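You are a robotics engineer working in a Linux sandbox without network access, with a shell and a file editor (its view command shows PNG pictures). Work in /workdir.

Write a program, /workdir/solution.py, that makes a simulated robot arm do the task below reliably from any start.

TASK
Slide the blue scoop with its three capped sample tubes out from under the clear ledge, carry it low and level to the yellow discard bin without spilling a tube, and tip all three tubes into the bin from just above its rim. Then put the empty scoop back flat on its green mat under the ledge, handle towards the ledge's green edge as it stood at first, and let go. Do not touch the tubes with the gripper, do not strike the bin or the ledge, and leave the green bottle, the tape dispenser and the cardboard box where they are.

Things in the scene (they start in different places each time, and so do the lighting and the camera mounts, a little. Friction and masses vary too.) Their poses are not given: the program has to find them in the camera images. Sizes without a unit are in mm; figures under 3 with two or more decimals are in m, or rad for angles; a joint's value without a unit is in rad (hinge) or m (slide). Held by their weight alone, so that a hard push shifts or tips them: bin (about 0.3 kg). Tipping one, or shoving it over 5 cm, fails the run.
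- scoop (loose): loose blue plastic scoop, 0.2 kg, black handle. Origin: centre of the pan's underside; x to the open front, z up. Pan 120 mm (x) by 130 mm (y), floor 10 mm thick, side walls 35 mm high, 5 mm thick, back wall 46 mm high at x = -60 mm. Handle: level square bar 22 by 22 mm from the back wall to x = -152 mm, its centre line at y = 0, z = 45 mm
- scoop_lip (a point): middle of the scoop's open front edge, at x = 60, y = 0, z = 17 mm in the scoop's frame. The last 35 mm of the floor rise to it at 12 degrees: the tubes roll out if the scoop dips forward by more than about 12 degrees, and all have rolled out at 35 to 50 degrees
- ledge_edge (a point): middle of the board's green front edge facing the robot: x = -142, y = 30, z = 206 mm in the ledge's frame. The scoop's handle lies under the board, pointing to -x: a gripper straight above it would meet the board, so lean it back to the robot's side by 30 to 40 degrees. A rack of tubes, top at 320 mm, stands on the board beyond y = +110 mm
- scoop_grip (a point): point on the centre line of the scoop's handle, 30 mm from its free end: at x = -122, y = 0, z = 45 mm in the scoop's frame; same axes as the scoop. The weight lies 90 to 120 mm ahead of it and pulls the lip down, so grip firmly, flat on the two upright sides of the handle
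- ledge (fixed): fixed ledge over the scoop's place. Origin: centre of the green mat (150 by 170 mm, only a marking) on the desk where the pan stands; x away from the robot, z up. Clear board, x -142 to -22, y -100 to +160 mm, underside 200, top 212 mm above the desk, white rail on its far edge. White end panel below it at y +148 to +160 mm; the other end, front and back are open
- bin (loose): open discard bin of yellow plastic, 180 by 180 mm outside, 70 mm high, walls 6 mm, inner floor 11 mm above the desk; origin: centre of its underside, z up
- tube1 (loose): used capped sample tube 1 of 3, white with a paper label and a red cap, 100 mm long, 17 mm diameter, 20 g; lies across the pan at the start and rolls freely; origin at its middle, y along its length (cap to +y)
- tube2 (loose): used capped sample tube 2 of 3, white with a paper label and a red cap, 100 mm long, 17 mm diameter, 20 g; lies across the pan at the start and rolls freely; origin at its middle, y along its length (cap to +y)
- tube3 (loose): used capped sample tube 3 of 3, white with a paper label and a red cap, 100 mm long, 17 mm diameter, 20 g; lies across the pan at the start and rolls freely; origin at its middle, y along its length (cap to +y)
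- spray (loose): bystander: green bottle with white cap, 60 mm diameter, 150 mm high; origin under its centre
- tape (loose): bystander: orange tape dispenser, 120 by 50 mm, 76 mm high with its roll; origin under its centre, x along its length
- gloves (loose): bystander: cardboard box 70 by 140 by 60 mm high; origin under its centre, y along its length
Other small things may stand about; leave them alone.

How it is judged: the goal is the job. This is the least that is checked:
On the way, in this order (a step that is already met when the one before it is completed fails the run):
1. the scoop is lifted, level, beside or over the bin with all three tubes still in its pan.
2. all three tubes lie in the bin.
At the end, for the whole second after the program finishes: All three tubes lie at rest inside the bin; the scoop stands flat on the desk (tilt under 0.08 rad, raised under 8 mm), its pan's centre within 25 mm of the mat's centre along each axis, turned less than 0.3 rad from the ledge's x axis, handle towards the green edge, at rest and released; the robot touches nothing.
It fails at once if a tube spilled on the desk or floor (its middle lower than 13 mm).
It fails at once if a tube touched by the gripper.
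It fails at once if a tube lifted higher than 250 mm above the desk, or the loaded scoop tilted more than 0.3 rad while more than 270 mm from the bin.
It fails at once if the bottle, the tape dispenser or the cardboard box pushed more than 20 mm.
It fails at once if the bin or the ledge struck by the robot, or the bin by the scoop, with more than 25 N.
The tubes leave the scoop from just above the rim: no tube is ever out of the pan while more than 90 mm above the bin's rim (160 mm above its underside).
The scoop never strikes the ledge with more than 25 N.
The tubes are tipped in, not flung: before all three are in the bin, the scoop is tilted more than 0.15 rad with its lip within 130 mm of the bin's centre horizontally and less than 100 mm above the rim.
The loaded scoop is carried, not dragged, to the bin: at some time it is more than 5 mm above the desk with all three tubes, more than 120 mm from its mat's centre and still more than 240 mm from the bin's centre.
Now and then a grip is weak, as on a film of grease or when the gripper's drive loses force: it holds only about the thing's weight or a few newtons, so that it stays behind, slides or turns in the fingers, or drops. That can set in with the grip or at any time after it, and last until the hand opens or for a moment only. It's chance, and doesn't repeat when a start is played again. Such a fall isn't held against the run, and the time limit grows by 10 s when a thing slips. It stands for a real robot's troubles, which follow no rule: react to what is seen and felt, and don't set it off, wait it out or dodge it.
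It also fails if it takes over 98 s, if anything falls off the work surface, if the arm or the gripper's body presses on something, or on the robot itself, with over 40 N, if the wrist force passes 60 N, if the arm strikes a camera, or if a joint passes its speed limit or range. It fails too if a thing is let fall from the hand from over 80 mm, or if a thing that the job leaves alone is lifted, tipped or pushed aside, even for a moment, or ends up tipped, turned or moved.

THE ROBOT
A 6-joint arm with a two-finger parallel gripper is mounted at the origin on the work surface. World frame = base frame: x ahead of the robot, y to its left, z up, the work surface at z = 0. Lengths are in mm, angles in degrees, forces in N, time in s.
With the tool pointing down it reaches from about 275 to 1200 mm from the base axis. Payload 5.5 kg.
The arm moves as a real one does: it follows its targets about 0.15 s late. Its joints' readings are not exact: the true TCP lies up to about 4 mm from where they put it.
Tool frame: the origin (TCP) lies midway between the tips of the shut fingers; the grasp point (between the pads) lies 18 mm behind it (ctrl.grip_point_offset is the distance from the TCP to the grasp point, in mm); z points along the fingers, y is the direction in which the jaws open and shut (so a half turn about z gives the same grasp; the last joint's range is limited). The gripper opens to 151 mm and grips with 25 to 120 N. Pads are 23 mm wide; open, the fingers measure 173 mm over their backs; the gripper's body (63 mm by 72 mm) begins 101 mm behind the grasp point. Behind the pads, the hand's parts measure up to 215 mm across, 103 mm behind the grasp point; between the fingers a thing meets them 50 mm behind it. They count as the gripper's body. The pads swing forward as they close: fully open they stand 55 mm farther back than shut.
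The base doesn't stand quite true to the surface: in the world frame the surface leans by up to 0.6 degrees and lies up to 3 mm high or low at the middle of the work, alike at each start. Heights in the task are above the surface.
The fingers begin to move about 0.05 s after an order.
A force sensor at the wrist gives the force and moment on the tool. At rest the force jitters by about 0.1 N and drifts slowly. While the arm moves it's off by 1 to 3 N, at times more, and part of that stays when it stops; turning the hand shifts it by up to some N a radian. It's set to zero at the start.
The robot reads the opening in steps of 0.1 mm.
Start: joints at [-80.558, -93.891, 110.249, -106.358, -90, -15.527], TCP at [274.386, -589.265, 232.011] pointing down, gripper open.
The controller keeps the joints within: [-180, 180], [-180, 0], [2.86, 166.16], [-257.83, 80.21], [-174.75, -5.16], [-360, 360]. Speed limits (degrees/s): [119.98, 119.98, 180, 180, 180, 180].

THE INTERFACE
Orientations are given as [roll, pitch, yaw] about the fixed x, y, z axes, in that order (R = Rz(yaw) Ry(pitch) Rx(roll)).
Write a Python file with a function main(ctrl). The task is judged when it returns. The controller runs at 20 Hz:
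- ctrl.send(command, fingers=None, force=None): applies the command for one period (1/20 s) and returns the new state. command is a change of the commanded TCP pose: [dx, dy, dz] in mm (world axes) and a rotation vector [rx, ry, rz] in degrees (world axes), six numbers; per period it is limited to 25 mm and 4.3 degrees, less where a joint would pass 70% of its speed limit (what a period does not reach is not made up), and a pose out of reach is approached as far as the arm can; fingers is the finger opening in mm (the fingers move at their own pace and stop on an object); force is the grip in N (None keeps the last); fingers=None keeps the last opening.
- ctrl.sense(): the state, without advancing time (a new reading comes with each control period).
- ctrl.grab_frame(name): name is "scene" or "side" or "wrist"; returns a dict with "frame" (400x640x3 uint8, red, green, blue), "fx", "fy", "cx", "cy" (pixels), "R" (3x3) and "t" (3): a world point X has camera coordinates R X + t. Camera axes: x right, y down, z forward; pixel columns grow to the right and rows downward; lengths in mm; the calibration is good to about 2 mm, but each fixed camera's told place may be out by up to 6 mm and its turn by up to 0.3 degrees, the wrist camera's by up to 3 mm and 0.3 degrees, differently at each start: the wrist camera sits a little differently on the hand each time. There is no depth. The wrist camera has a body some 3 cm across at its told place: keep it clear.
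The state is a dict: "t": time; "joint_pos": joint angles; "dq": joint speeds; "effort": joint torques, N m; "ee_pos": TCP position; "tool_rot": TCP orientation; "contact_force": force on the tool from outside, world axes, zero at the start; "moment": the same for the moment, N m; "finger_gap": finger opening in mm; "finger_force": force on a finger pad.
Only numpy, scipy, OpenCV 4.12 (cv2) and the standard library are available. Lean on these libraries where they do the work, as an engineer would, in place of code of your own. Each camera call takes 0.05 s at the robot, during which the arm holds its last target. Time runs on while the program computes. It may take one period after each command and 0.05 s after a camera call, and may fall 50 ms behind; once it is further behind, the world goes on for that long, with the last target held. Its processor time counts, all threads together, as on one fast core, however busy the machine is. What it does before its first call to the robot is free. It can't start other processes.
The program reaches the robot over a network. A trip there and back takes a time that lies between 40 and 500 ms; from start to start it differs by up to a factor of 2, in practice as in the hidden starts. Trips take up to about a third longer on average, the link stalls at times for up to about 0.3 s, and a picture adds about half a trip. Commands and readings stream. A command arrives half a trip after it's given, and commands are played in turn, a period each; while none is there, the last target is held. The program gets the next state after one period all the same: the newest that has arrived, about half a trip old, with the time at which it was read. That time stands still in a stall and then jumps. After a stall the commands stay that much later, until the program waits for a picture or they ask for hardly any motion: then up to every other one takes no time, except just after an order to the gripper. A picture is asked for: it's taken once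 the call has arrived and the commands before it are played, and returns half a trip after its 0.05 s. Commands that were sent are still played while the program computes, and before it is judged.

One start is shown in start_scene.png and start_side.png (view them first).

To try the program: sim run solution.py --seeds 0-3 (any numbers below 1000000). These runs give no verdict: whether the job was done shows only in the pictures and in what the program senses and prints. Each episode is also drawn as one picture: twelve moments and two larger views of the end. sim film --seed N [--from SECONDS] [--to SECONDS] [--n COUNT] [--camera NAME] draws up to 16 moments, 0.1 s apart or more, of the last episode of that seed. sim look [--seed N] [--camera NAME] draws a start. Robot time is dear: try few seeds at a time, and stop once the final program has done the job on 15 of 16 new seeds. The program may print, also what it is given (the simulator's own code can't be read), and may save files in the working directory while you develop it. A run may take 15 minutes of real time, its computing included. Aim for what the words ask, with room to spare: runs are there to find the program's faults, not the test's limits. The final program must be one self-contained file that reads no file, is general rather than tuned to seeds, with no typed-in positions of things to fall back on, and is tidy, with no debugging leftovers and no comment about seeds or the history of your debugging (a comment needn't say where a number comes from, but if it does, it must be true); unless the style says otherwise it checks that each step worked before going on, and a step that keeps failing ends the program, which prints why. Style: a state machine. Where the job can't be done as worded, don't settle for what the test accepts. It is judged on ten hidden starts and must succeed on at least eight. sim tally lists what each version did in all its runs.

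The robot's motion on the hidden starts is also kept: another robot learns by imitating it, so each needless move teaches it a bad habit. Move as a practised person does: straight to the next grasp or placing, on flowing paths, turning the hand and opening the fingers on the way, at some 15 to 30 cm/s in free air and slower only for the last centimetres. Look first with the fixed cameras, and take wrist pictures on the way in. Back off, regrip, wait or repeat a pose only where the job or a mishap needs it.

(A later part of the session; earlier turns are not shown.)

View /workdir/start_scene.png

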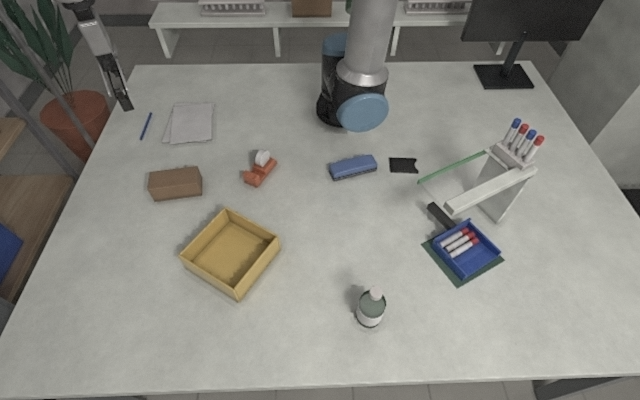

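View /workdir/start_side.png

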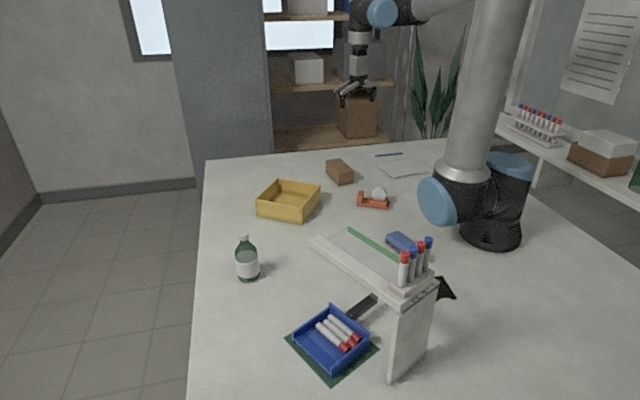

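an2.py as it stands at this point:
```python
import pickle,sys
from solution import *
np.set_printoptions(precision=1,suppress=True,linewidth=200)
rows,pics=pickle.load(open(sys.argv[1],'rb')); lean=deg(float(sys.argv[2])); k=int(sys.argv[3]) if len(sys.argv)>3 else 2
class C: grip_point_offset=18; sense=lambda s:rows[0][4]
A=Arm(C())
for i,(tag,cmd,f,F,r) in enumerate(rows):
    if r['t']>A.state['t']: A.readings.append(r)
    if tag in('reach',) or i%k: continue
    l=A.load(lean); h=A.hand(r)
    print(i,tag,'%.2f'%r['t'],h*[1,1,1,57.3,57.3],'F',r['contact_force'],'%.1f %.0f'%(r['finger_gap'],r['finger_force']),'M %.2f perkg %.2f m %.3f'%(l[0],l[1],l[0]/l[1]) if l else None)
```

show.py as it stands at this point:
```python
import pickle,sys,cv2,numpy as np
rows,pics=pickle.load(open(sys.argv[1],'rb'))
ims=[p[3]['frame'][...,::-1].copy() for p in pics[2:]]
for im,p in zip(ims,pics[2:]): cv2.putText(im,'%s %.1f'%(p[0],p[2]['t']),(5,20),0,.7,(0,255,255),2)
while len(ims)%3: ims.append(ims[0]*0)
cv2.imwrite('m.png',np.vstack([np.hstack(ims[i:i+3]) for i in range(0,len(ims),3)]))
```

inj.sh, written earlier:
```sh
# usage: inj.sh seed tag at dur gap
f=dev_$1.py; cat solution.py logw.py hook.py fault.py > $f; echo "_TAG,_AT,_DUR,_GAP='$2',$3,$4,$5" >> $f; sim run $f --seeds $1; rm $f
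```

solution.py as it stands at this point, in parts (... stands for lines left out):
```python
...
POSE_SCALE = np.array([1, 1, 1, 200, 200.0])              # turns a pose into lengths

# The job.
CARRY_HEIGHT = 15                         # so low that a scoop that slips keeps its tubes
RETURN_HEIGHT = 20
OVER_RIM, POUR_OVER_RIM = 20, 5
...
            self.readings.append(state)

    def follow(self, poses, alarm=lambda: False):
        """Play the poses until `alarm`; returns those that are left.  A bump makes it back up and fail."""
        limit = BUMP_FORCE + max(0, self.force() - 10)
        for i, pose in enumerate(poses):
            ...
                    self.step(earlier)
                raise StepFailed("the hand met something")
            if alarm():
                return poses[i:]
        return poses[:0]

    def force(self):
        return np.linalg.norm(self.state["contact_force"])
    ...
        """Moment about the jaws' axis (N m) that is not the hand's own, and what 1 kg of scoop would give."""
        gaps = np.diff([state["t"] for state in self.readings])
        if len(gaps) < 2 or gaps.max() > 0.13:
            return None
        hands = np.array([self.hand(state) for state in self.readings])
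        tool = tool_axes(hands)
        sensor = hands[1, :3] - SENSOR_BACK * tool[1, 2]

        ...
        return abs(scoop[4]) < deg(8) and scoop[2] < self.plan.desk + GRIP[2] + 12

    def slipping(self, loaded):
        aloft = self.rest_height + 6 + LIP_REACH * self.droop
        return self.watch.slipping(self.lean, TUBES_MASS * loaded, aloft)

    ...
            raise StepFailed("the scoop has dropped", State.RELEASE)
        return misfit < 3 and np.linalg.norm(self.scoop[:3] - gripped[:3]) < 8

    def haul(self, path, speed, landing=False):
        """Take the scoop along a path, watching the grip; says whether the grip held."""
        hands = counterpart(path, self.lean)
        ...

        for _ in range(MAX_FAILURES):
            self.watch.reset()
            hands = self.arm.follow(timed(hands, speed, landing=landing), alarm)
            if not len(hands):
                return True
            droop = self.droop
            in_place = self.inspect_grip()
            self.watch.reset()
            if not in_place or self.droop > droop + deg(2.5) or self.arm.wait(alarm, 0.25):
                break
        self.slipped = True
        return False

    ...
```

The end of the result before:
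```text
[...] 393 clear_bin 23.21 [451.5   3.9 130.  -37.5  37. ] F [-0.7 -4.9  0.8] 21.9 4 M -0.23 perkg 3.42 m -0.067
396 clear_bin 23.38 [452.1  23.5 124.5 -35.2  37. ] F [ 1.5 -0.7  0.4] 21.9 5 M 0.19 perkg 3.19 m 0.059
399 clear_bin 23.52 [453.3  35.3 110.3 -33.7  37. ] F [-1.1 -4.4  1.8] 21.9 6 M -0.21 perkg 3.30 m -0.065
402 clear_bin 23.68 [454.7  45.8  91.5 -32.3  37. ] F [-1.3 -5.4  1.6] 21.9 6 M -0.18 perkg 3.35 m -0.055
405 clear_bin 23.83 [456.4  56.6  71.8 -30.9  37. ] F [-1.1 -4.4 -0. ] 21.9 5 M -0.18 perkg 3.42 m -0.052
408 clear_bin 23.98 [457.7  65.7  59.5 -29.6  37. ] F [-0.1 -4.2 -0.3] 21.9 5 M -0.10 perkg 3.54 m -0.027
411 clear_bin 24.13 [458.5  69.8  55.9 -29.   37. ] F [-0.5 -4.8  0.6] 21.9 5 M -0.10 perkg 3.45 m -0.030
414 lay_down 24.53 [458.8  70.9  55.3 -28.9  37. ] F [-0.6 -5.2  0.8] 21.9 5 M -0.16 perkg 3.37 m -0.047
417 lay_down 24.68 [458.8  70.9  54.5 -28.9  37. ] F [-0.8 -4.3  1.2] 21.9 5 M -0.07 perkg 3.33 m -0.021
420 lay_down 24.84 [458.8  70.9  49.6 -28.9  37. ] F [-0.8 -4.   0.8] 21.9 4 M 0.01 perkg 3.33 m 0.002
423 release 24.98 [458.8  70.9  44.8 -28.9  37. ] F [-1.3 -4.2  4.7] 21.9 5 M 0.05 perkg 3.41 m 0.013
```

View /workdir/pics/part_1_5.png

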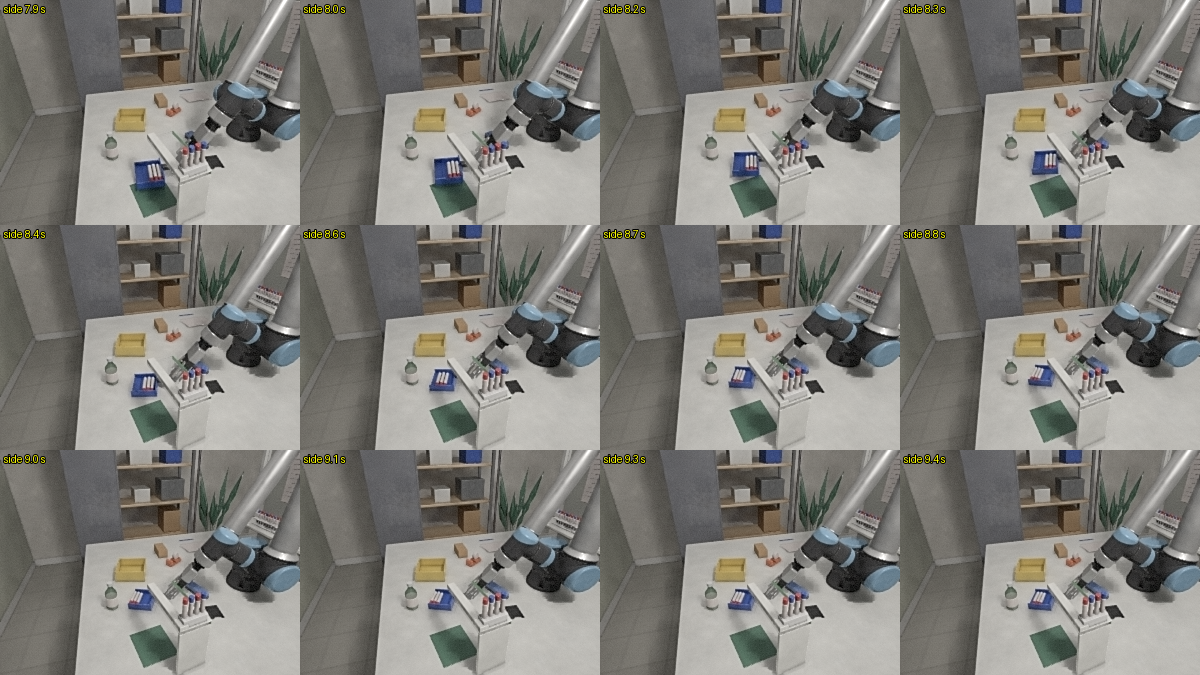

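```bash
cd /workdir; python3 - <<'E'
s=open('solution.py').read()
def rep(a,b):
    global s
    assert s.count(a)==1,a
    s=s.replace(a,b)
rep("CARRY_HEIGHT = 15 ","CARRY_HEIGHT = 13 ")
rep("self.rest_height + 6 +","self.rest_height + 5 +")
rep('''            hands = self.arm.follow(timed(hands, speed, landing=landing), alarm)
            if not len(hands):
                return True
            droop = self.droop
            in_place = self.inspect_grip()
            self.watch.reset()
            if not in_place or self.droop > droop + deg(2.5) or self.arm.wait(alarm, 0.25):
                break
''','''            poses = timed(hands, speed, landing=landing)
            played = self.arm.follow(poses, alarm)
            if played is None:
                return True
            lowered = not self.emptied and self.save_tubes(poses[:played + 1])
            droop = self.droop
            in_place = self.inspect_grip()
            self.watch.reset()
            if lowered or not in_place or self.droop > droop + deg(2.5) or self.arm.wait(alarm, 0.25):
                break
            hands = poses[played:]
''')
rep('''    def haul(self''','''    def save_tubes(self, way):
        """Unless it is at the rim already, take the handle down at once, before the tubes roll over the dipped lip."""
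        if self.plan.from_bin(on_scoop(self.carried(), SCOOP_EDGE)).min() < 5:
            return False
        low = way[way[:, 2] <= max(way[0, 2], self.rest_height + CARRY_HEIGHT + 8)][-1].copy()
        low[2] = min(low[2], self.rest_height + 4)
        self.arm.follow(timed(np.array([self.arm.target, low]), FREE_SPEED, acceleration=1500))
        return True

    def haul(self''')
rep('''"""Play the poses until `alarm`; returns those that are left.  A bump makes it back up and fail."""''','''"""Play the poses; returns the index at which `alarm` stopped them, if it did.  A bump makes it back up."""''')
rep('''                return poses[i:]
        return poses[:0]
''','''                return i
        return None
''')
open('solution.py','w').write(s)
h=open('hook.py').read()
h=h.replace("        c.save()","""        try:
            w=[p for p in c.pics if p[0]=='wrist'][-1]; v=View(w[3]); P=patches(v.green,.012,60,.3)
            q=local([*on_scoop(j.scoop,np.zeros(3))[:2],j.scoop[3]],v.on_plane(np.vstack([p for p in P if abs(p.mean(0)[0]-330)<130]),j.plan.desk))
            q=q[(abs(q[:,0])<110)&(abs(q[:,1])<120)]
            print('scoop off true mat: x %.1f y %.1f (mat width %.0f)'%(-75-q[:,0].min(),-(q[:,1].min()+q[:,1].max())/2,np.ptp(q[:,1])))
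            V=[View(c.grab_frame(n)) for n in('scene','side')]; print('bin moved',(find_bin(V)-j.plan.bin)[:2],'caps',len(find_caps(V[0],j.first_view)))
        except Exception as e: print('hook',e)
        c.save()""")
open('hook.py','w').write(h)
E
bash inj.sh 7 carry 18 8 30; bash inj.sh 8 return 4 8 30;  bash inj.sh 9 tip 22 5 21.9
```

```text
seed 7: ran (31.23 s, 0.28 s of it while the program computed)
  peaks (forces smoothed over 0.04 s; joint_speed as a share of its limit): {'wrist_N': 24.54, 'joint_speed': 0.5}
  printed:
    0.0 survey droop 0.0 m 0.200
        fit 1 [482.  293.1  45.   12.7   0. ] d [-3.9  0.4  0.   3.8  0. ] m 0.35
    0.7 reach droop 0.0 m 0.200
    4.8 look droop 0.0 m 0.200
        fit 1 [485.5 290.1  38.8  13.6   0. ] d [ 3.5 -3.1 -6.2  0.9  0. ] m 0.52
    5.3 enter droop 0.0 m 0.200
    6.2 close droop 0.0 m 0.200
    6.7 carry droop 0.0 m 0.200
      FAULT on 7.6083
        fit 1 [503.2 128.2  44.9 -11.7   2.6] d [ 3.7 -2.6 -0.5  0.5  3. ] m 0.12
    CARRY: the scoop slipped in the fingers.
    10.1 clear_bin droop 3.0 m 0.166
    10.1 lay_down droop 3.0 m 0.166
    10.5 release droop 3.0 m 0.166
    11.9 look droop 3.0 m 0.166
        fit 1 [504.  128.9  39.4 -12.6   0. ] d [ 0.8  0.7  0.6 -1.   0. ] m 0.34
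    12.4 enter droop 3.0 m 0.166
    13.2 close droop 3.0 m 0.166
    13.8 carry droop 0.0 m 0.166
        fit 1 [504.1 126.8  43.2 -12.3   1.3] d [ 0.3 -1.4 -0.1  0.4  1.2] m 0.10
    CARRY: the scoop slipped in the fingers.
    14.8 clear_bin droop 1.2 m 0.166
    14.8 lay_down droop 1.2 m 0.166
    15.1 release droop 1.2 m 0.166
    16.5 look droop 1.2 m 0.166
        fit 1 [503.7 126.3  39.8 -12.4   0. ] d [-0.4 -0.5  1.  -0.1  0. ] m 0.34
    16.9 enter droop 1.2 m 0.166
    17.8 close droop 1.2 m 0.166
    18.3 carry droop 0.0 m 0.166
    20.7 tip droop 0.0 m 0.169
        fit 1 [ 575.9 -194.4  237.1  -51.    50.9] d [-0.8 -0.7  0.1 -0.1  0.9] m 0.02
    23.5 return droop 0.9 m 0.169
    27.2 release droop 0.9 m 0.169
    28.5 look droop 0.9 m 0.169
        fit 1 [492.  290.8  39.1   9.1   0. ] d [ 3.  -0.8  0.3  0.2  0. ] m 0.63
    The scoop is back on its mat, emptied into the bin.
    ledge [609.5 310.3   8.8] desk -6.2 lean 35 off [ 2.9 -0.8 -5.9]
    scoop off true mat: x 4.0 y -71.0 (mat width 26)
    bin moved [ 0.2 -0.2] caps 2
    LOG data/run_205438563_80176.pkl
seed 7 drawn, picture: /workdir/pics/film_25_7.png
1 run
seed 8: ran (40.55 s, 0.67 s of it while the program computed)
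  peaks (forces smoothed over 0.04 s; joint_speed as a share of its limit): {'wrist_N': 16.69, 'joint_speed': 0.5}
  printed:
    0.0 survey droop 0.0 m 0.200
        fit 1 [496.2 268.   45.   21.6   0. ] d [ 6.2  2.6  0.  -1.2  0. ] m 0.34
    0.5 reach droop 0.0 m 0.200
    4.5 look droop 0.0 m 0.200
        fit 1 [484.  274.   39.7  21.9   0. ] d [-12.2   6.   -5.3   0.3   0. ] m 0.41
    4.9 enter droop 0.0 m 0.200
    5.8 close droop 0.0 m 0.200
    6.2 carry droop 0.0 m 0.200
        fit 1 [484.  269.7  43.8  20.9   0.8] d [ 0.  -0.8  0.2 -0.2  0.8] m 0.04
    CARRY: the scoop slipped in the fingers.
    7.1 clear_bin droop 0.8 m 0.200
    7.1 lay_down droop 0.8 m 0.200
    7.4 release droop 0.8 m 0.200
    8.7 look droop 0.8 m 0.200
        fit 1 [485.3 270.1  39.8  21.2   0. ] d [1.3 0.4 0.1 0.3 0. ] m 0.77
    9.0 enter droop 0.8 m 0.200
    9.8 close droop 0.8 m 0.200
    10.3 carry droop 0.0 m 0.200
    13.6 tip droop 0.0 m 0.178
        fit 1 [ 568.2 -200.   237.1  -50.8   52.2] d [-0.4 -0.8 -0.7 -0.1  2.2] m 0.03
    16.3 return droop 2.2 m 0.178
      FAULT on 16.5833
        fit 1 [ 582.3 -175.9  244.2  -58.7   50.3] d [25.4  0.6 -0.1 -9.2  7.2] m 1.01
    RETURN: the scoop has dropped.
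    17.4 release droop 7.2 m 0.178
    18.9 search droop 7.2 m 0.178
        fit 1 [ 570.5 -170.4   39.7  -74.     0. ] d [ 29.1 -61.8   0.  -15.3   0. ] m 0.79
        fit 2 [ 608.9 -193.7  137.9  -75.    31.4] d [  26.6  -17.8 -106.3  -16.2  -19. ] m 0.75
    19.5 reach droop 7.2 m 0.178
    20.8 look droop 7.2 m 0.178
        fit 1 [ 596.6 -184.3  104.2  -73.3   18.3] d [-12.3   9.5 -33.7   1.7 -13.1] m 0.52
    LOOK: the scoop lies aside of the hand.
    21.2 reach droop 7.2 m 0.178
    22.0 look droop 7.2 m 0.178
        fit 1 [ 598.6 -183.6   98.8  -74.4   15. ] d [ 2.   0.6 -5.4 -1.1 -3.3] m 1.27
    22.3 enter droop 7.2 m 0.178
    23.2 close droop 7.2 m 0.178
    CLOSE: the fingers missed the handle.
    23.7 release droop 7.2 m 0.178
    25.1 search droop 7.2 m 0.178
        fit 1 [ 574.6 -169.9   39.7  -75.7    0. ] d [-19.8  -1.5   0.   -1.3   0. ] m 0.76
        fit 2 [ 612.8 -193.3  138.3  -76.2   31.1] d [14.3 -9.7 39.5 -1.8 16.1] m 0.74
    25.6 reach droop 7.2 m 0.178
    26.6 look droop 7.2 m 0.178
        fit 1 [ 600.4 -186.8  105.2  -74.8   19.1] d [-12.4   6.5 -33.1   1.5 -11.9] m 0.29
    LOOK: the scoop lies aside of the hand.
    27.0 reach droop 7.2 m 0.178
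    27.8 look droop 7.2 m 0.178
        fit 1 [ 601.4 -183.5   97.3  -75.6   14.8] d [ 0.9  3.3 -7.9 -0.8 -4.3] m 0.60
    28.1 enter droop 7.2 m 0.178
    29.0 close droop 7.2 m 0.178
    29.5 return droop 0.0 m 0.178
        fit 1 [ 606.9 -172.7   99.3  -82.    12.7] d [ 4.5 11.5  0.4 -6.4 -2. ] m 0.38
    RETURN: the scoop has dropped.
    29.9 release droop 0.0 m 0.178
    31.3 search droop 0.0 m 0.178
        fit 1 [ 579.2 -168.6   39.7  -77.6    0. ] d [-25.9  -8.7   0.    4.4   0. ] m 0.72
        fit 2 [ 614.9 -193.8  139.1  -77.1   31.6] d [  8.  -21.2  39.9   4.9  18.9] m 0.75
    31.8 reach droop 0.0 m 0.178
    32.8 look droop 0.0 m 0.178
        fit 1 [ 603.3 -189.   107.5  -75.7   20.3] d [-11.6   4.9 -31.6   1.4 -11.3] m 0.34
    LOOK: the scoop lies aside of the hand.
    33.1 reach droop 0.0 m 0.178
    33.8 look droop 0.0 m 0.178
        fit 1 [ 606.2 -190.3  102.9  -76.9   18.1] d [ 3.  -1.3 -4.6 -1.2 -2.2] m 0.74
    34.1 enter droop 0.0 m 0.178
    35.0 close droop 0.0 m 0.178
    CLOSE: the fingers missed the handle.
    35.5 release droop 0.0 m 0.178
    36.9 search droop 0.0 m 0.178
        fit 1 [ 583.  -169.2   39.7  -78.6    0. ] d [-18.7   1.6   0.   -1.7   0. ] m 0.71
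        fit 2 [ 619.5 -193.3  138.6  -79.1   31.1] d [13.3 -3.  35.7 -2.1 13. ] m 0.80
    37.5 reach droop 0.0 m 0.178
    38.3 look droop 0.0 m 0.178
        fit 1 [ 605.1 -191.2  109.   -75.5   20.9] d [-14.4   2.1 -29.6   3.6 -10.2] m 0.43
    Giving up: LOOK failed 4 times, last because the scoop lies aside of the hand.
    ledge [590.1 319.2  22.8] desk -5.3 lean 35 off [-197.5 -573.4   23.4]
    scoop off true mat: x -21.4 y -11.4 (mat width 126)
    bin moved [-0.9  1.8] caps 0
    LOG data/run_242746566_101615.pkl
seed 8 drawn, picture: /workdir/pics/film_26_8.png
1 run
seed 9: stopped at 23.42 s: the arm or the gripper's body pressed on something with over 40 N (23.42 s, 0.33 s of it while the program computed)
  peaks (forces smoothed over 0.04 s; joint_speed as a share of its limit): {'wrist_N': 66.7, 'joint_speed': 0.52}
  printed:
    0.0 survey droop 0.0 m 0.200
        fit 1 [513.5 191.   45.   28.6   0. ] d [5.8 1.6 0.  5.4 0. ] m 0.31
    0.5 reach droop 0.0 m 0.200
    4.2 look droop 0.0 m 0.200
        fit 1 [514.5 192.6  37.8  29.3   0. ] d [ 1.   1.6 -7.2  0.7  0. ] m 0.61
    4.4 enter droop 0.0 m 0.200
    5.3 close droop 0.0 m 0.200
    5.8 carry droop 0.0 m 0.200
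    9.1 tip droop 0.0 m 0.232
      FAULT on 10.15
        fit 1 [ 542.2 -266.3  236.   -26.2   83. ] d [-0.   0.  -0.  -1.9 33. ] m 6.48
    TIP: the scoop slipped while tipping.
    11.7 clear_bin droop 33.0 m 0.232
        fit 1 [509.6 -58.1  53.4  11.6  -0.2] d [0. 0. 0. 0. 0.] m inf
    17.8 lay_down droop 0.0 m 0.232
    18.3 release droop 0.0 m 0.232
    19.6 look droop 0.0 m 0.232
        fit 1 [448.9 -44.3  69.2  11.1   0. ] d [-60.7  13.8  31.4  -0.4   0. ] m 7.65
    LOOK: the scoop does not lie as expected.
    19.9 search droop 0.0 m 0.232
        fit 1 [428.1 -43.7  37.8  13.4   0. ] d [-81.5  14.4   0.    1.8   0. ] m 1.73
        fit 2 [447.2 -29.3  16.3   5.5 -21.1] d [-62.4  28.8 -21.5  -6.1 -21.1] m 1.80
    20.4 reach droop 0.0 m 0.232
    ledge [620.2 240.4  23.2] desk -7.2 lean 31 off [-141.4 -219.3   18.2]
    hook zero-size array to reduction operation minimum which has no identity
    LOG data/run_264500886_70520.pkl
seed 9 drawn, picture: /workdir/pics/film_27_9.png
1 run
```

View /workdir/pics/film_26_8.png

View /workdir/pics/film_27_9.png

```bash
cd /workdir; echo seed7; python3 an2.py data/run_205438563_80176.pkl 35 1 | awk '($3>7.7 && $3<10.6)||($3>13.6&&$3<14.6)'; echo seed8;  python3 an2.py data/run_242746566_101615.pkl 35 1 | awk '($3>6 && $3<7)'; echo seed9; python3 an2.py data/run_264500886_70520.pkl 31 2 | awk '($3>10 && $3<12.5)||$3>22'; python3 show.py data/run_264500886_70520.pkl
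```

View /workdir/m.png

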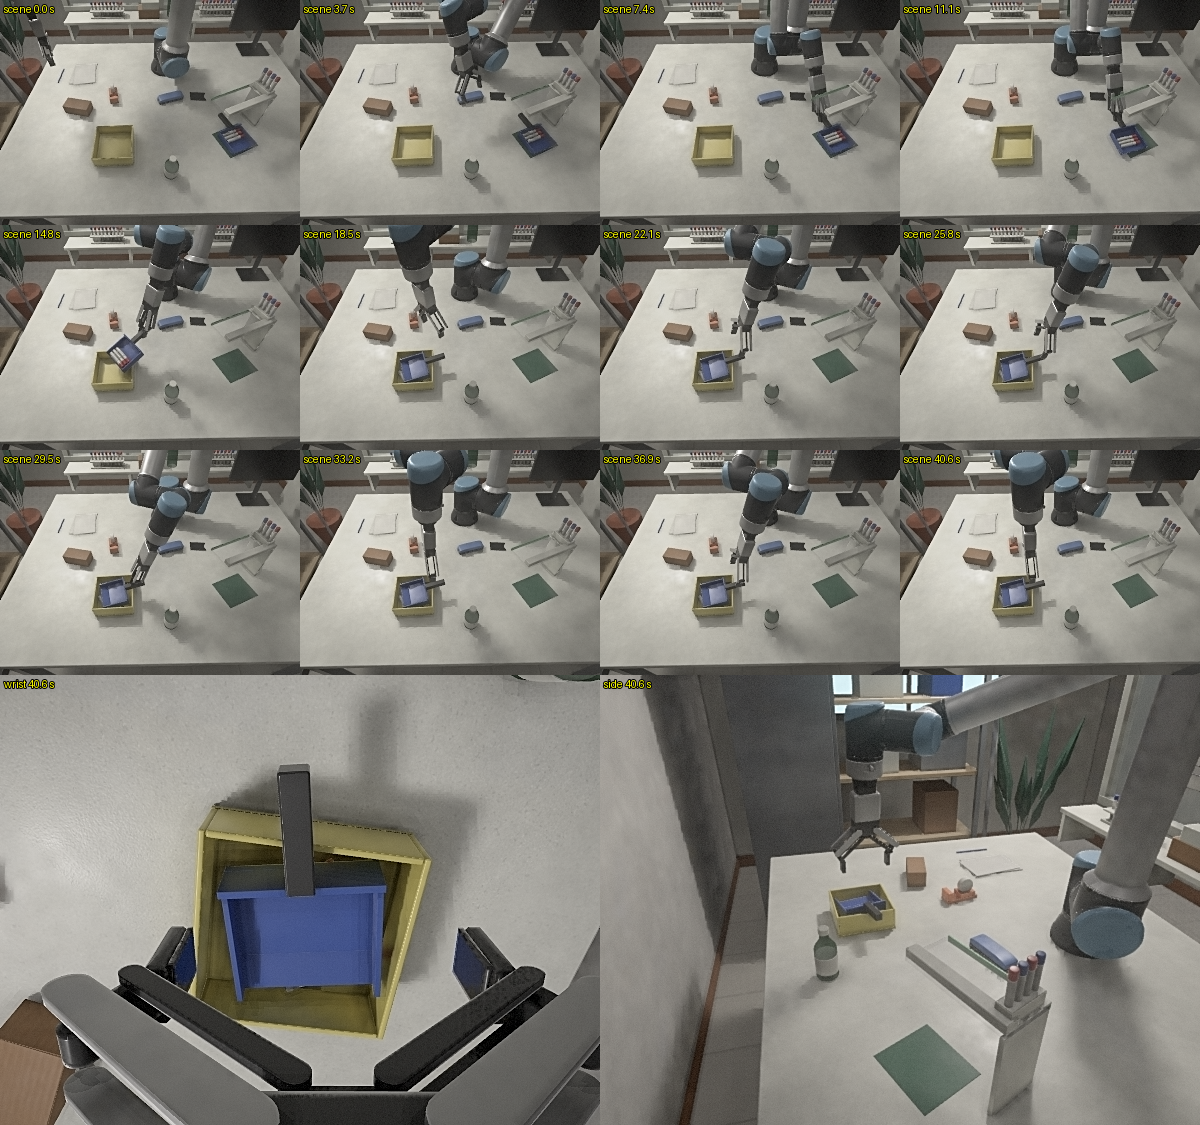

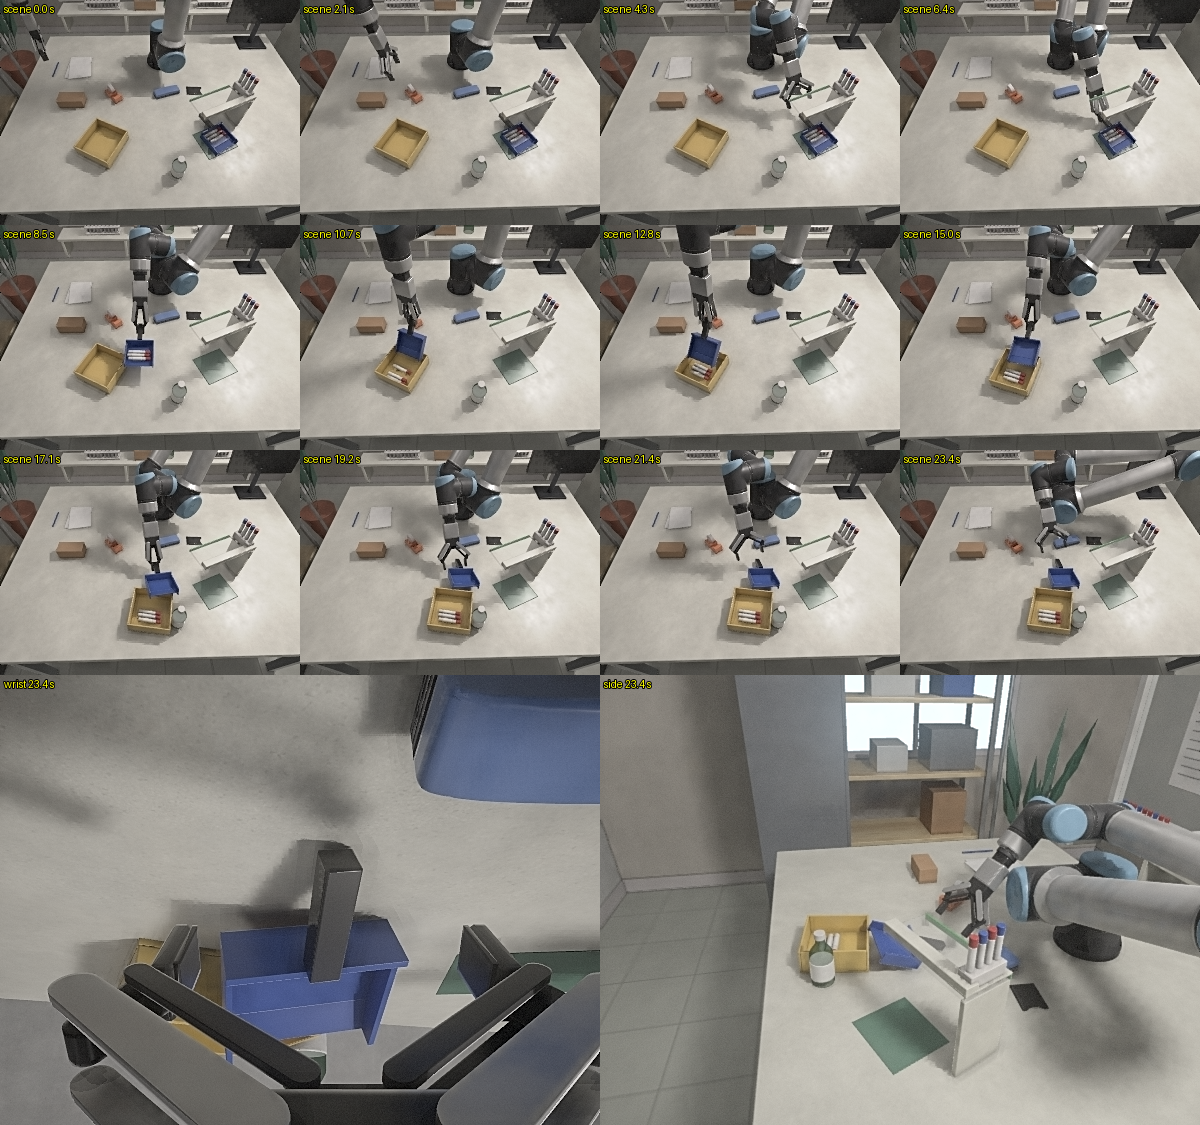

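```text
seed7
128 carry 7.72 [489.1 239.3  51.4   5.4  35. ] F [-1.4 -1.9 -3.1] 18.0 121 M 0.74 perkg 3.23 m 0.229
129 carry 7.76 [489.6 232.5  51.4   4.3  35. ] F [-1.8 -1.9 -2.9] 18.0 121 M 0.75 perkg 3.22 m 0.233
130 carry 7.81 [490.2 224.4  51.4   3.   35. ] F [-1.3 -1.8 -2.2] 18.0 121 M 0.74 perkg 3.26 m 0.227
131 carry 7.88 [491.  213.5  51.5   1.2  35. ] F [-1.6 -1.8 -1.5] 18.0 121 M 0.74 perkg 3.24 m 0.228
132 carry 7.93 [491.7 204.   51.4  -0.3  35. ] F [-1.9 -1.9 -3.1] 18.0 121 M 0.74 perkg 3.24 m 0.227
133 carry 7.98 [492.3 195.8  51.5  -1.6  35. ] F [-2.3 -2.6  0.4] 23.1 0 M 0.74 perkg 3.24 m 0.228
134 carry 8.02 [492.8 190.4  51.7  -2.5  35. ] F [-2.1 -2.2  0.8] 28.3 0 M -0.00 perkg 3.34 m -0.001
135 carry 8.07 [493.5 182.3  51.7  -3.8  35. ] F [-3.2 -2.5  0.8] 29.9 1 M 0.01 perkg 3.18 m 0.004
136 carry 8.11 [494.1 175.5  51.8  -4.9  35. ] F [-2.2 -2.  -0.5] 29.9 0 M 0.16 perkg 3.24 m 0.049
137 carry 8.16 [494.7 167.3  51.8  -6.3  35. ] F [-2.4 -1.2 -0.8] 29.9 0 M 0.01 perkg 3.21 m 0.004
138 carry 8.19 [495.1 161.8  51.8  -7.1  35. ] F [-2.3 -1.9 -0.5] 30.1 1 M 0.08 perkg 3.25 m 0.024
139 carry 8.24 [495.7 153.8  51.8  -8.5  35. ] F [-1.8 -2.  -0.6] 30.1 1 M -0.09 perkg 3.24 m -0.027
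140 carry 8.30 [496.4 144.5  51.8 -10.   35. ] F [-2.  -3.4 -0.1] 29.9 0 M 0.07 perkg 3.24 m 0.023
141 carry 8.35 [496.9 138.6  51.7 -10.9  35. ] F [-0.9 -3.1 -0.4] 29.5 1 M -0.00 perkg 3.19 m -0.001
142 carry 8.42 [497.4 134.5  51.1 -11.6  35. ] F [-2.6  0.2  0.7] 20.6 30 M -0.09 perkg 3.12 m -0.028
143 carry 8.47 [497.7 132.6  50.  -11.9  35.1] F [-3.4 -2.9 11.1] 14.6 118 M 0.23 perkg 3.16 m 0.073
144 carry 8.52 [498.5 131.8  48.9 -12.   35.2] F [-5.3 -0.8 19.1] 13.9 128 M -2.68 perkg 3.29 m -0.815
145 carry 8.56 [499.  131.4  47.9 -12.1  35.3] F [-5.5 -0.2 22.1] 13.9 129 M -4.10 perkg 3.20 m -1.279
146 carry 8.56 [499.  131.4  47.9 -12.1  35.3] F [-5.5 -0.2 22.1] 13.9 129 M -4.10 perkg 3.20 m -1.279
147 carry 8.61 [499.4 131.1  47.  -12.1  35.3] F [-5.   0.4 21.2] 13.9 128 M -4.79 perkg 3.26 m -1.467
148 carry 8.68 [499.5 131.   46.1 -12.1  35.3] F [-5.6  0.1 20.6] 13.9 128 M -4.77 perkg 3.25 m -1.467
149 carry 8.78 [499.5 130.9  45.6 -12.2  35.3] F [-6.4 -0.1 23.9] 13.9 129 M -4.75 perkg 3.29 m -1.442
150 carry 8.83 [499.5 130.9  45.5 -12.2  35.3] F [-7.   0.5 23. ] 13.9 128 M -5.25 perkg 3.28 m -1.603
151 carry 8.88 [499.5 130.9  45.4 -12.2  35.3] F [-6.9  0.1 23.1] 13.9 128 M -4.83 perkg 3.28 m -1.475
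152 carry 8.93 [499.5 130.9  45.4 -12.2  35.3] F [-6.9  0.2 23.5] 13.9 128 M -4.91 perkg 3.29 m -1.493
153 carry 8.98 [499.5 130.9  45.4 -12.2  35.3] F [-6.4  0.3 23. ] 13.9 128 M -4.89 perkg 3.27 m -1.495
154 carry 9.02 [499.5 130.9  45.4 -12.2  35.3] F [-7.1  0.5 23.4] 13.9 128 M -4.96 perkg 3.27 m -1.514
155 carry 9.07 [499.6 130.9  45.4 -12.2  35.3] F [-7.1  0.3 23.4] 13.9 128 M -4.91 perkg 3.28 m -1.496
156 carry 9.10 [499.5 130.9  45.4 -12.2  35.3] F [-6.8  0.1 23.1] 13.9 128 M -4.91 perkg 3.25 m -1.511
157 carry 9.15 [499.5 130.9  45.4 -12.2  35.3] F [-6.9  0.1 23.3] 13.9 128 M -4.91 perkg 3.28 m -1.498
158 carry 9.22 [499.5 130.9  45.4 -12.2  35.3] F [-7.   0.4 23.4] 13.9 128 M -4.90 perkg 3.27 m -1.498
159 carry 9.28 [499.5 130.9  45.4 -12.2  35.3] F [-7.1  0.2 23.4] 13.9 128 M -4.91 perkg 3.29 m -1.494
160 carry 9.33 [499.5 130.9  45.4 -12.2  35.3] F [-7.   0.2 23.2] 13.9 128 M -4.90 perkg 3.26 m -1.503
161 carry 9.37 [499.5 130.9  45.4 -12.2  35.3] F [-6.8  0.2 23.3] 13.9 128 M -4.90 perkg 3.28 m -1.496
162 carry 9.42 [499.5 130.9  45.4 -12.2  35.3] F [-7.2  0.3 23.2] 13.9 128 M -4.90 perkg 3.26 m -1.501
163 carry 9.46 [499.5 130.9  45.4 -12.2  35.3] F [-6.9  0.2 23.3] 13.9 128 M -4.91 perkg 3.27 m -1.501
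164 carry 9.51 [499.5 130.9  45.4 -12.2  35.3] F [-7.   0.3 23.3] 13.9 128 M -4.91 perkg 3.28 m -1.498
165 carry 9.57 [499.5 130.9  45.4 -12.2  35.3] F [-6.9  0.2 23.2] 13.9 128 M -4.90 perkg 3.27 m -1.499
166 carry 9.62 [499.5 130.9  45.4 -12.2  35.3] F [-6.9  0.3 23.3] 13.9 128 M -4.91 perkg 3.29 m -1.493
167 carry 9.67 [499.5 130.9  45.4 -12.2  35.3] F [-7.   0.2 23.5] 13.9 128 M -4.89 perkg 3.25 m -1.504
168 carry 9.72 [499.5 130.9  45.4 -12.2  35.3] F [-7.   0.2 23.4] 13.9 128 M -4.90 perkg 3.27 m -1.500
169 carry 9.72 [499.5 130.8  45.4 -12.2  35.3] F [-7.1  0.4 23.3] 13.9 128 M -4.95 perkg 3.37 m -1.467
170 lay_down 10.21 [499.5 130.9  45.4 -12.2  35.3] F [-7.2  0.4 23.4] 13.9 128 None
171 lay_down 10.26 [499.5 130.9  45.4 -12.2  35.3] F [-7.1  0.3 23.2] 13.9 128 None
172 lay_down 10.30 [499.5 130.9  45.4 -12.2  35.3] F [-6.9  0.2 23.5] 13.9 128 M -4.90 perkg 3.25 m -1.506
173 lay_down 10.35 [499.5 130.9  45.4 -12.2  35.3] F [-7.   0.5 23.4] 13.9 128 M -4.91 perkg 3.29 m -1.493
174 lay_down 10.43 [499.5 130.9  45.4 -12.2  35.3] F [-6.6  0.2 23. ] 13.9 128 M -4.90 perkg 3.27 m -1.498
175 lay_down 10.46 [499.5 130.9  45.4 -12.2  35.3] F [-6.5 -0.1 23. ] 13.9 128 M -4.98 perkg 3.27 m -1.520
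176 release 10.51 [499.6 130.9  45.3 -12.2  35.3] F [-6.8 -0.2 23.8] 13.9 128 M -5.04 perkg 3.27 m -1.540
177 release 10.56 [499.5 130.9  45.  -12.2  35.3] F [-6.6  0.  23.5] 13.9 129 M -5.11 perkg 3.21 m -1.591
227 close 13.62 [502.9 129.1  40.7 -12.6  35. ] F [-1.7 -1.9 -0.8] 42.2 0 M -0.00 perkg 3.28 m -0.000
228 close 13.67 [503.4 129.   40.1 -12.6  35. ] F [-2.  -2.2 -0.5] 34.3 0 M -0.01 perkg 3.28 m -0.003
229 close 13.72 [503.6 128.9  39.7 -12.6  35. ] F [-2.4 -2.1 -0.6] 26.4 0 M 0.02 perkg 3.25 m 0.006
230 close 13.77 [503.9 128.9  39.6 -12.6  35. ] F [-2.9 -3.8  3.8] 19.7 69 M -0.01 perkg 3.29 m -0.004
231 close 13.82 [504.2 128.9  39.8 -12.6  35. ] F [-3.1 -2.1  4.9] 17.8 121 M -0.89 perkg 3.32 m -0.269
232 carry 13.87 [504.3 128.8  39.9 -12.6  35.1] F [-3.4 -1.9  4.6] 17.8 121 M -0.83 perkg 3.17 m -0.260
233 carry 13.92 [504.3 128.8  39.8 -12.6  35.1] F [-3.3 -2.1  4.5] 17.8 121 M -0.79 perkg 3.24 m -0.246
234 carry 13.97 [504.3 128.9  39.7 -12.6  35. ] F [-1.4 -2.   1. ] 17.8 121 M -0.79 perkg 3.23 m -0.245
235 carry 14.02 [504.2 128.9  39.6 -12.6  35. ] F [-2.  -1.9  0.1] 20.3 51 M -0.50 perkg 3.26 m -0.153
236 carry 14.07 [504.1 128.9  39.5 -12.6  35. ] F [-1.6 -1.8  0.2] 21.2 27 M -0.06 perkg 3.24 m -0.018
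237 carry 14.12 [504.1 128.9  39.5 -12.6  35. ] F [-1.4 -1.8  0.2] 21.2 24 M -0.20 perkg 3.28 m -0.061
238 carry 14.17 [504.1 128.9  39.5 -12.6  35. ] F [-1.4 -2.3  0.1] 21.3 24 M -0.22 perkg 3.26 m -0.066
239 carry 14.22 [504.1 128.9  39.8 -12.6  35. ] F [-1.7 -2.1 -0.1] 21.3 24 M -0.21 perkg 3.27 m -0.063
240 carry 14.26 [504.  128.9  40.1 -12.6  35. ] F [-2.4 -2.2 -1.6] 21.3 23 M -0.11 perkg 3.26 m -0.032
241 carry 14.31 [503.9 128.8  41.1 -12.7  35. ] F [-2.2 -1.7 -1.9] 21.3 23 M 0.21 perkg 3.33 m 0.064
242 carry 14.36 [503.8 128.6  42.4 -12.7  35. ] F [-2.  -2.6 -1.5] 21.3 23 M 0.25 perkg 3.31 m 0.075
seed8
98 close 6.04 [483.1 273.6  40.7  21.9  37. ] F [-1.1  4.1 -1.7] 40.9 0 M -0.02 perkg 3.39 m -0.004
99 close 6.09 [483.5 273.8  40.2  21.9  37. ] F [-1.1  3.9 -1.4] 33.0 0 M -0.02 perkg 3.41 m -0.006
100 close 6.14 [483.7 273.9  39.9  21.9  37. ] F [-0.7  4.  -1.3] 25.0 0 M -0.02 perkg 3.39 m -0.006
101 close 6.19 [483.9 274.   39.9  21.9  37. ] F [-2.2  3.7  3.5] 19.0 91 M -0.02 perkg 3.40 m -0.006
102 close 6.23 [484.2 274.   40.1  21.9  37. ] F [-2.5  3.8  3.8] 17.8 121 M -0.94 perkg 3.43 m -0.273
103 carry 6.30 [484.3 274.   40.   21.9  37. ] F [-2.5  3.7  3.8] 17.8 121 M -0.76 perkg 3.30 m -0.232
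104 carry 6.34 [484.3 274.1  40.1  21.9  37.1] F [-2.6  3.9  3.7] 17.8 122 M -0.75 perkg 3.39 m -0.222
105 carry 6.37 [484.2 274.1  40.   21.9  37. ] F [-0.4  4.7 -0.3] 17.8 121 M -0.70 perkg 3.25 m -0.217
106 carry 6.41 [484.2 274.1  39.9  21.9  37. ] F [-0.8  4.7  0.4] 17.8 121 M -0.45 perkg 3.43 m -0.131
107 carry 6.48 [484.2 274.   39.8  21.9  37. ] F [-0.1  4.3 -1.3] 20.1 55 M -0.50 perkg 3.38 m -0.148
108 carry 6.53 [484.  274.   39.9  21.9  37. ] F [-0.5  4.1 -1.7] 20.3 51 M -0.20 perkg 3.37 m -0.059
109 carry 6.59 [484.  273.9  40.4  21.9  37. ] F [-0.4  4.  -3.3] 20.3 50 M -0.16 perkg 3.43 m -0.048
110 carry 6.65 [483.9 273.8  41.6  21.9  37. ] F [-0.9  4.5 -3.2] 20.3 50 M 0.26 perkg 3.43 m 0.077
111 carry 6.70 [483.9 273.2  43.1  21.7  37. ] F [-0.6  5.2 -3.3] 20.3 50 M 0.28 perkg 3.45 m 0.082
112 carry 6.72 [483.9 272.7  43.9  21.6  37. ] F [-0.5  4.8 -2.1] 20.3 50 M 0.31 perkg 3.32 m 0.094
113 carry 6.78 [484.  271.9  45.1  21.4  37. ] F [-0.7  4.5 -1.7] 20.3 50 M 0.28 perkg 3.33 m 0.084
114 carry 6.84 [484.1 271.2  45.4  21.2  37. ] F [-0.9  4.7 -2.6] 20.3 50 M 0.29 perkg 3.27 m 0.088
seed9
184 tip 10.09 [ 470.1 -233.8  172.3  -24.3   19.4] F [-4.4 -0.6 -3.7] 18.0 121 M 0.67 perkg 2.36 m 0.283
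186 tip 10.15 [ 473.  -235.1  177.1  -24.3   17.5] F [-4.3 -0.3 -4.1] 18.0 121 M 0.61 perkg 2.22 m 0.276
188 tip 10.29 [ 480.9 -238.7  188.2  -24.3   12.9] F [-2.8 -0.3 -3.2] 18.0 121 M 0.50 perkg 1.86 m 0.271
190 tip 10.35 [ 484.3 -240.3  192.5  -24.3   11. ] F [-3.8 -0.3 -3.7] 18.0 122 M -0.07 perkg 1.73 m -0.039
192 tip 10.50 [ 493.9 -244.6  203.1  -24.3    6.2] F [-3.  -0.5 -2.7] 21.9 3 M 0.21 perkg 1.37 m 0.157
194 tip 10.60 [ 500.7 -247.7  209.6  -24.3    3. ] F [-3.7  0.1 -2.9] 21.9 7 M -0.22 perkg 1.10 m -0.200
196 tip 10.70 [ 507.9 -251.   215.6  -24.3   -0.2] F [-3.1 -0.5 -3.6] 19.6 72 M -0.02 perkg 0.90 m -0.027
198 tip 10.76 [ 512.2 -252.9  218.8  -24.3   -2.1] F [-3.5 -0.7 -2.2] 18.0 121 M 0.03 perkg 0.56 m 0.055
200 tip 10.89 [ 522.6 -257.5  225.8  -24.3   -6.4] F [-2.6 -0.9 -2.4] 18.0 122 M 0.00 perkg 0.36 m 0.012
202 tip 11.00 [ 530.9 -261.3  230.5  -24.3   -9.7] F [-2.1 -0.9 -2.8] 18.0 122 M -0.07 perkg 0.02 m -3.424
204 tip 11.10 [ 537.  -264.1  233.5  -24.3  -12. ] F [-2.1 -0.4 -1.9] 18.0 122 M -0.13 perkg -0.24 m 0.535
206 clear_bin 11.83 [ 542.2 -266.3  236.   -24.3  -14. ] F [-3.  -0.6 -2.5] 18.0 122 None
208 clear_bin 11.92 [ 542.2 -266.3  236.   -24.3  -14. ] F [-3.2 -0.8 -2.7] 18.0 122 M -0.20 perkg -0.43 m 0.474
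210 clear_bin 12.02 [ 542.2 -266.3  236.   -24.3  -14. ] F [-2.9 -0.5 -2.7] 18.0 122 M -0.19 perkg -0.43 m 0.439
212 clear_bin 12.12 [ 542.2 -266.3  235.9  -24.3  -13.8] F [-2.9 -0.3 -3. ] 18.0 122 M -0.19 perkg -0.41 m 0.459
214 clear_bin 12.23 [ 542.2 -266.3  235.7  -24.3  -12.6] F [-2.1 -1.1 -3.1] 18.0 122 M -0.16 perkg -0.36 m 0.450
216 clear_bin 12.35 [ 542.2 -266.3  235.9  -24.3  -10.1] F [-2.8 -0.1 -2.1] 18.0 122 M -0.21 perkg -0.31 m 0.679
218 clear_bin 12.43 [ 542.2 -266.4  235.8  -24.3   -8.2] F [-2.5 -1.  -2.7] 18.0 122 M -0.06 perkg 0.08 m -0.813
```

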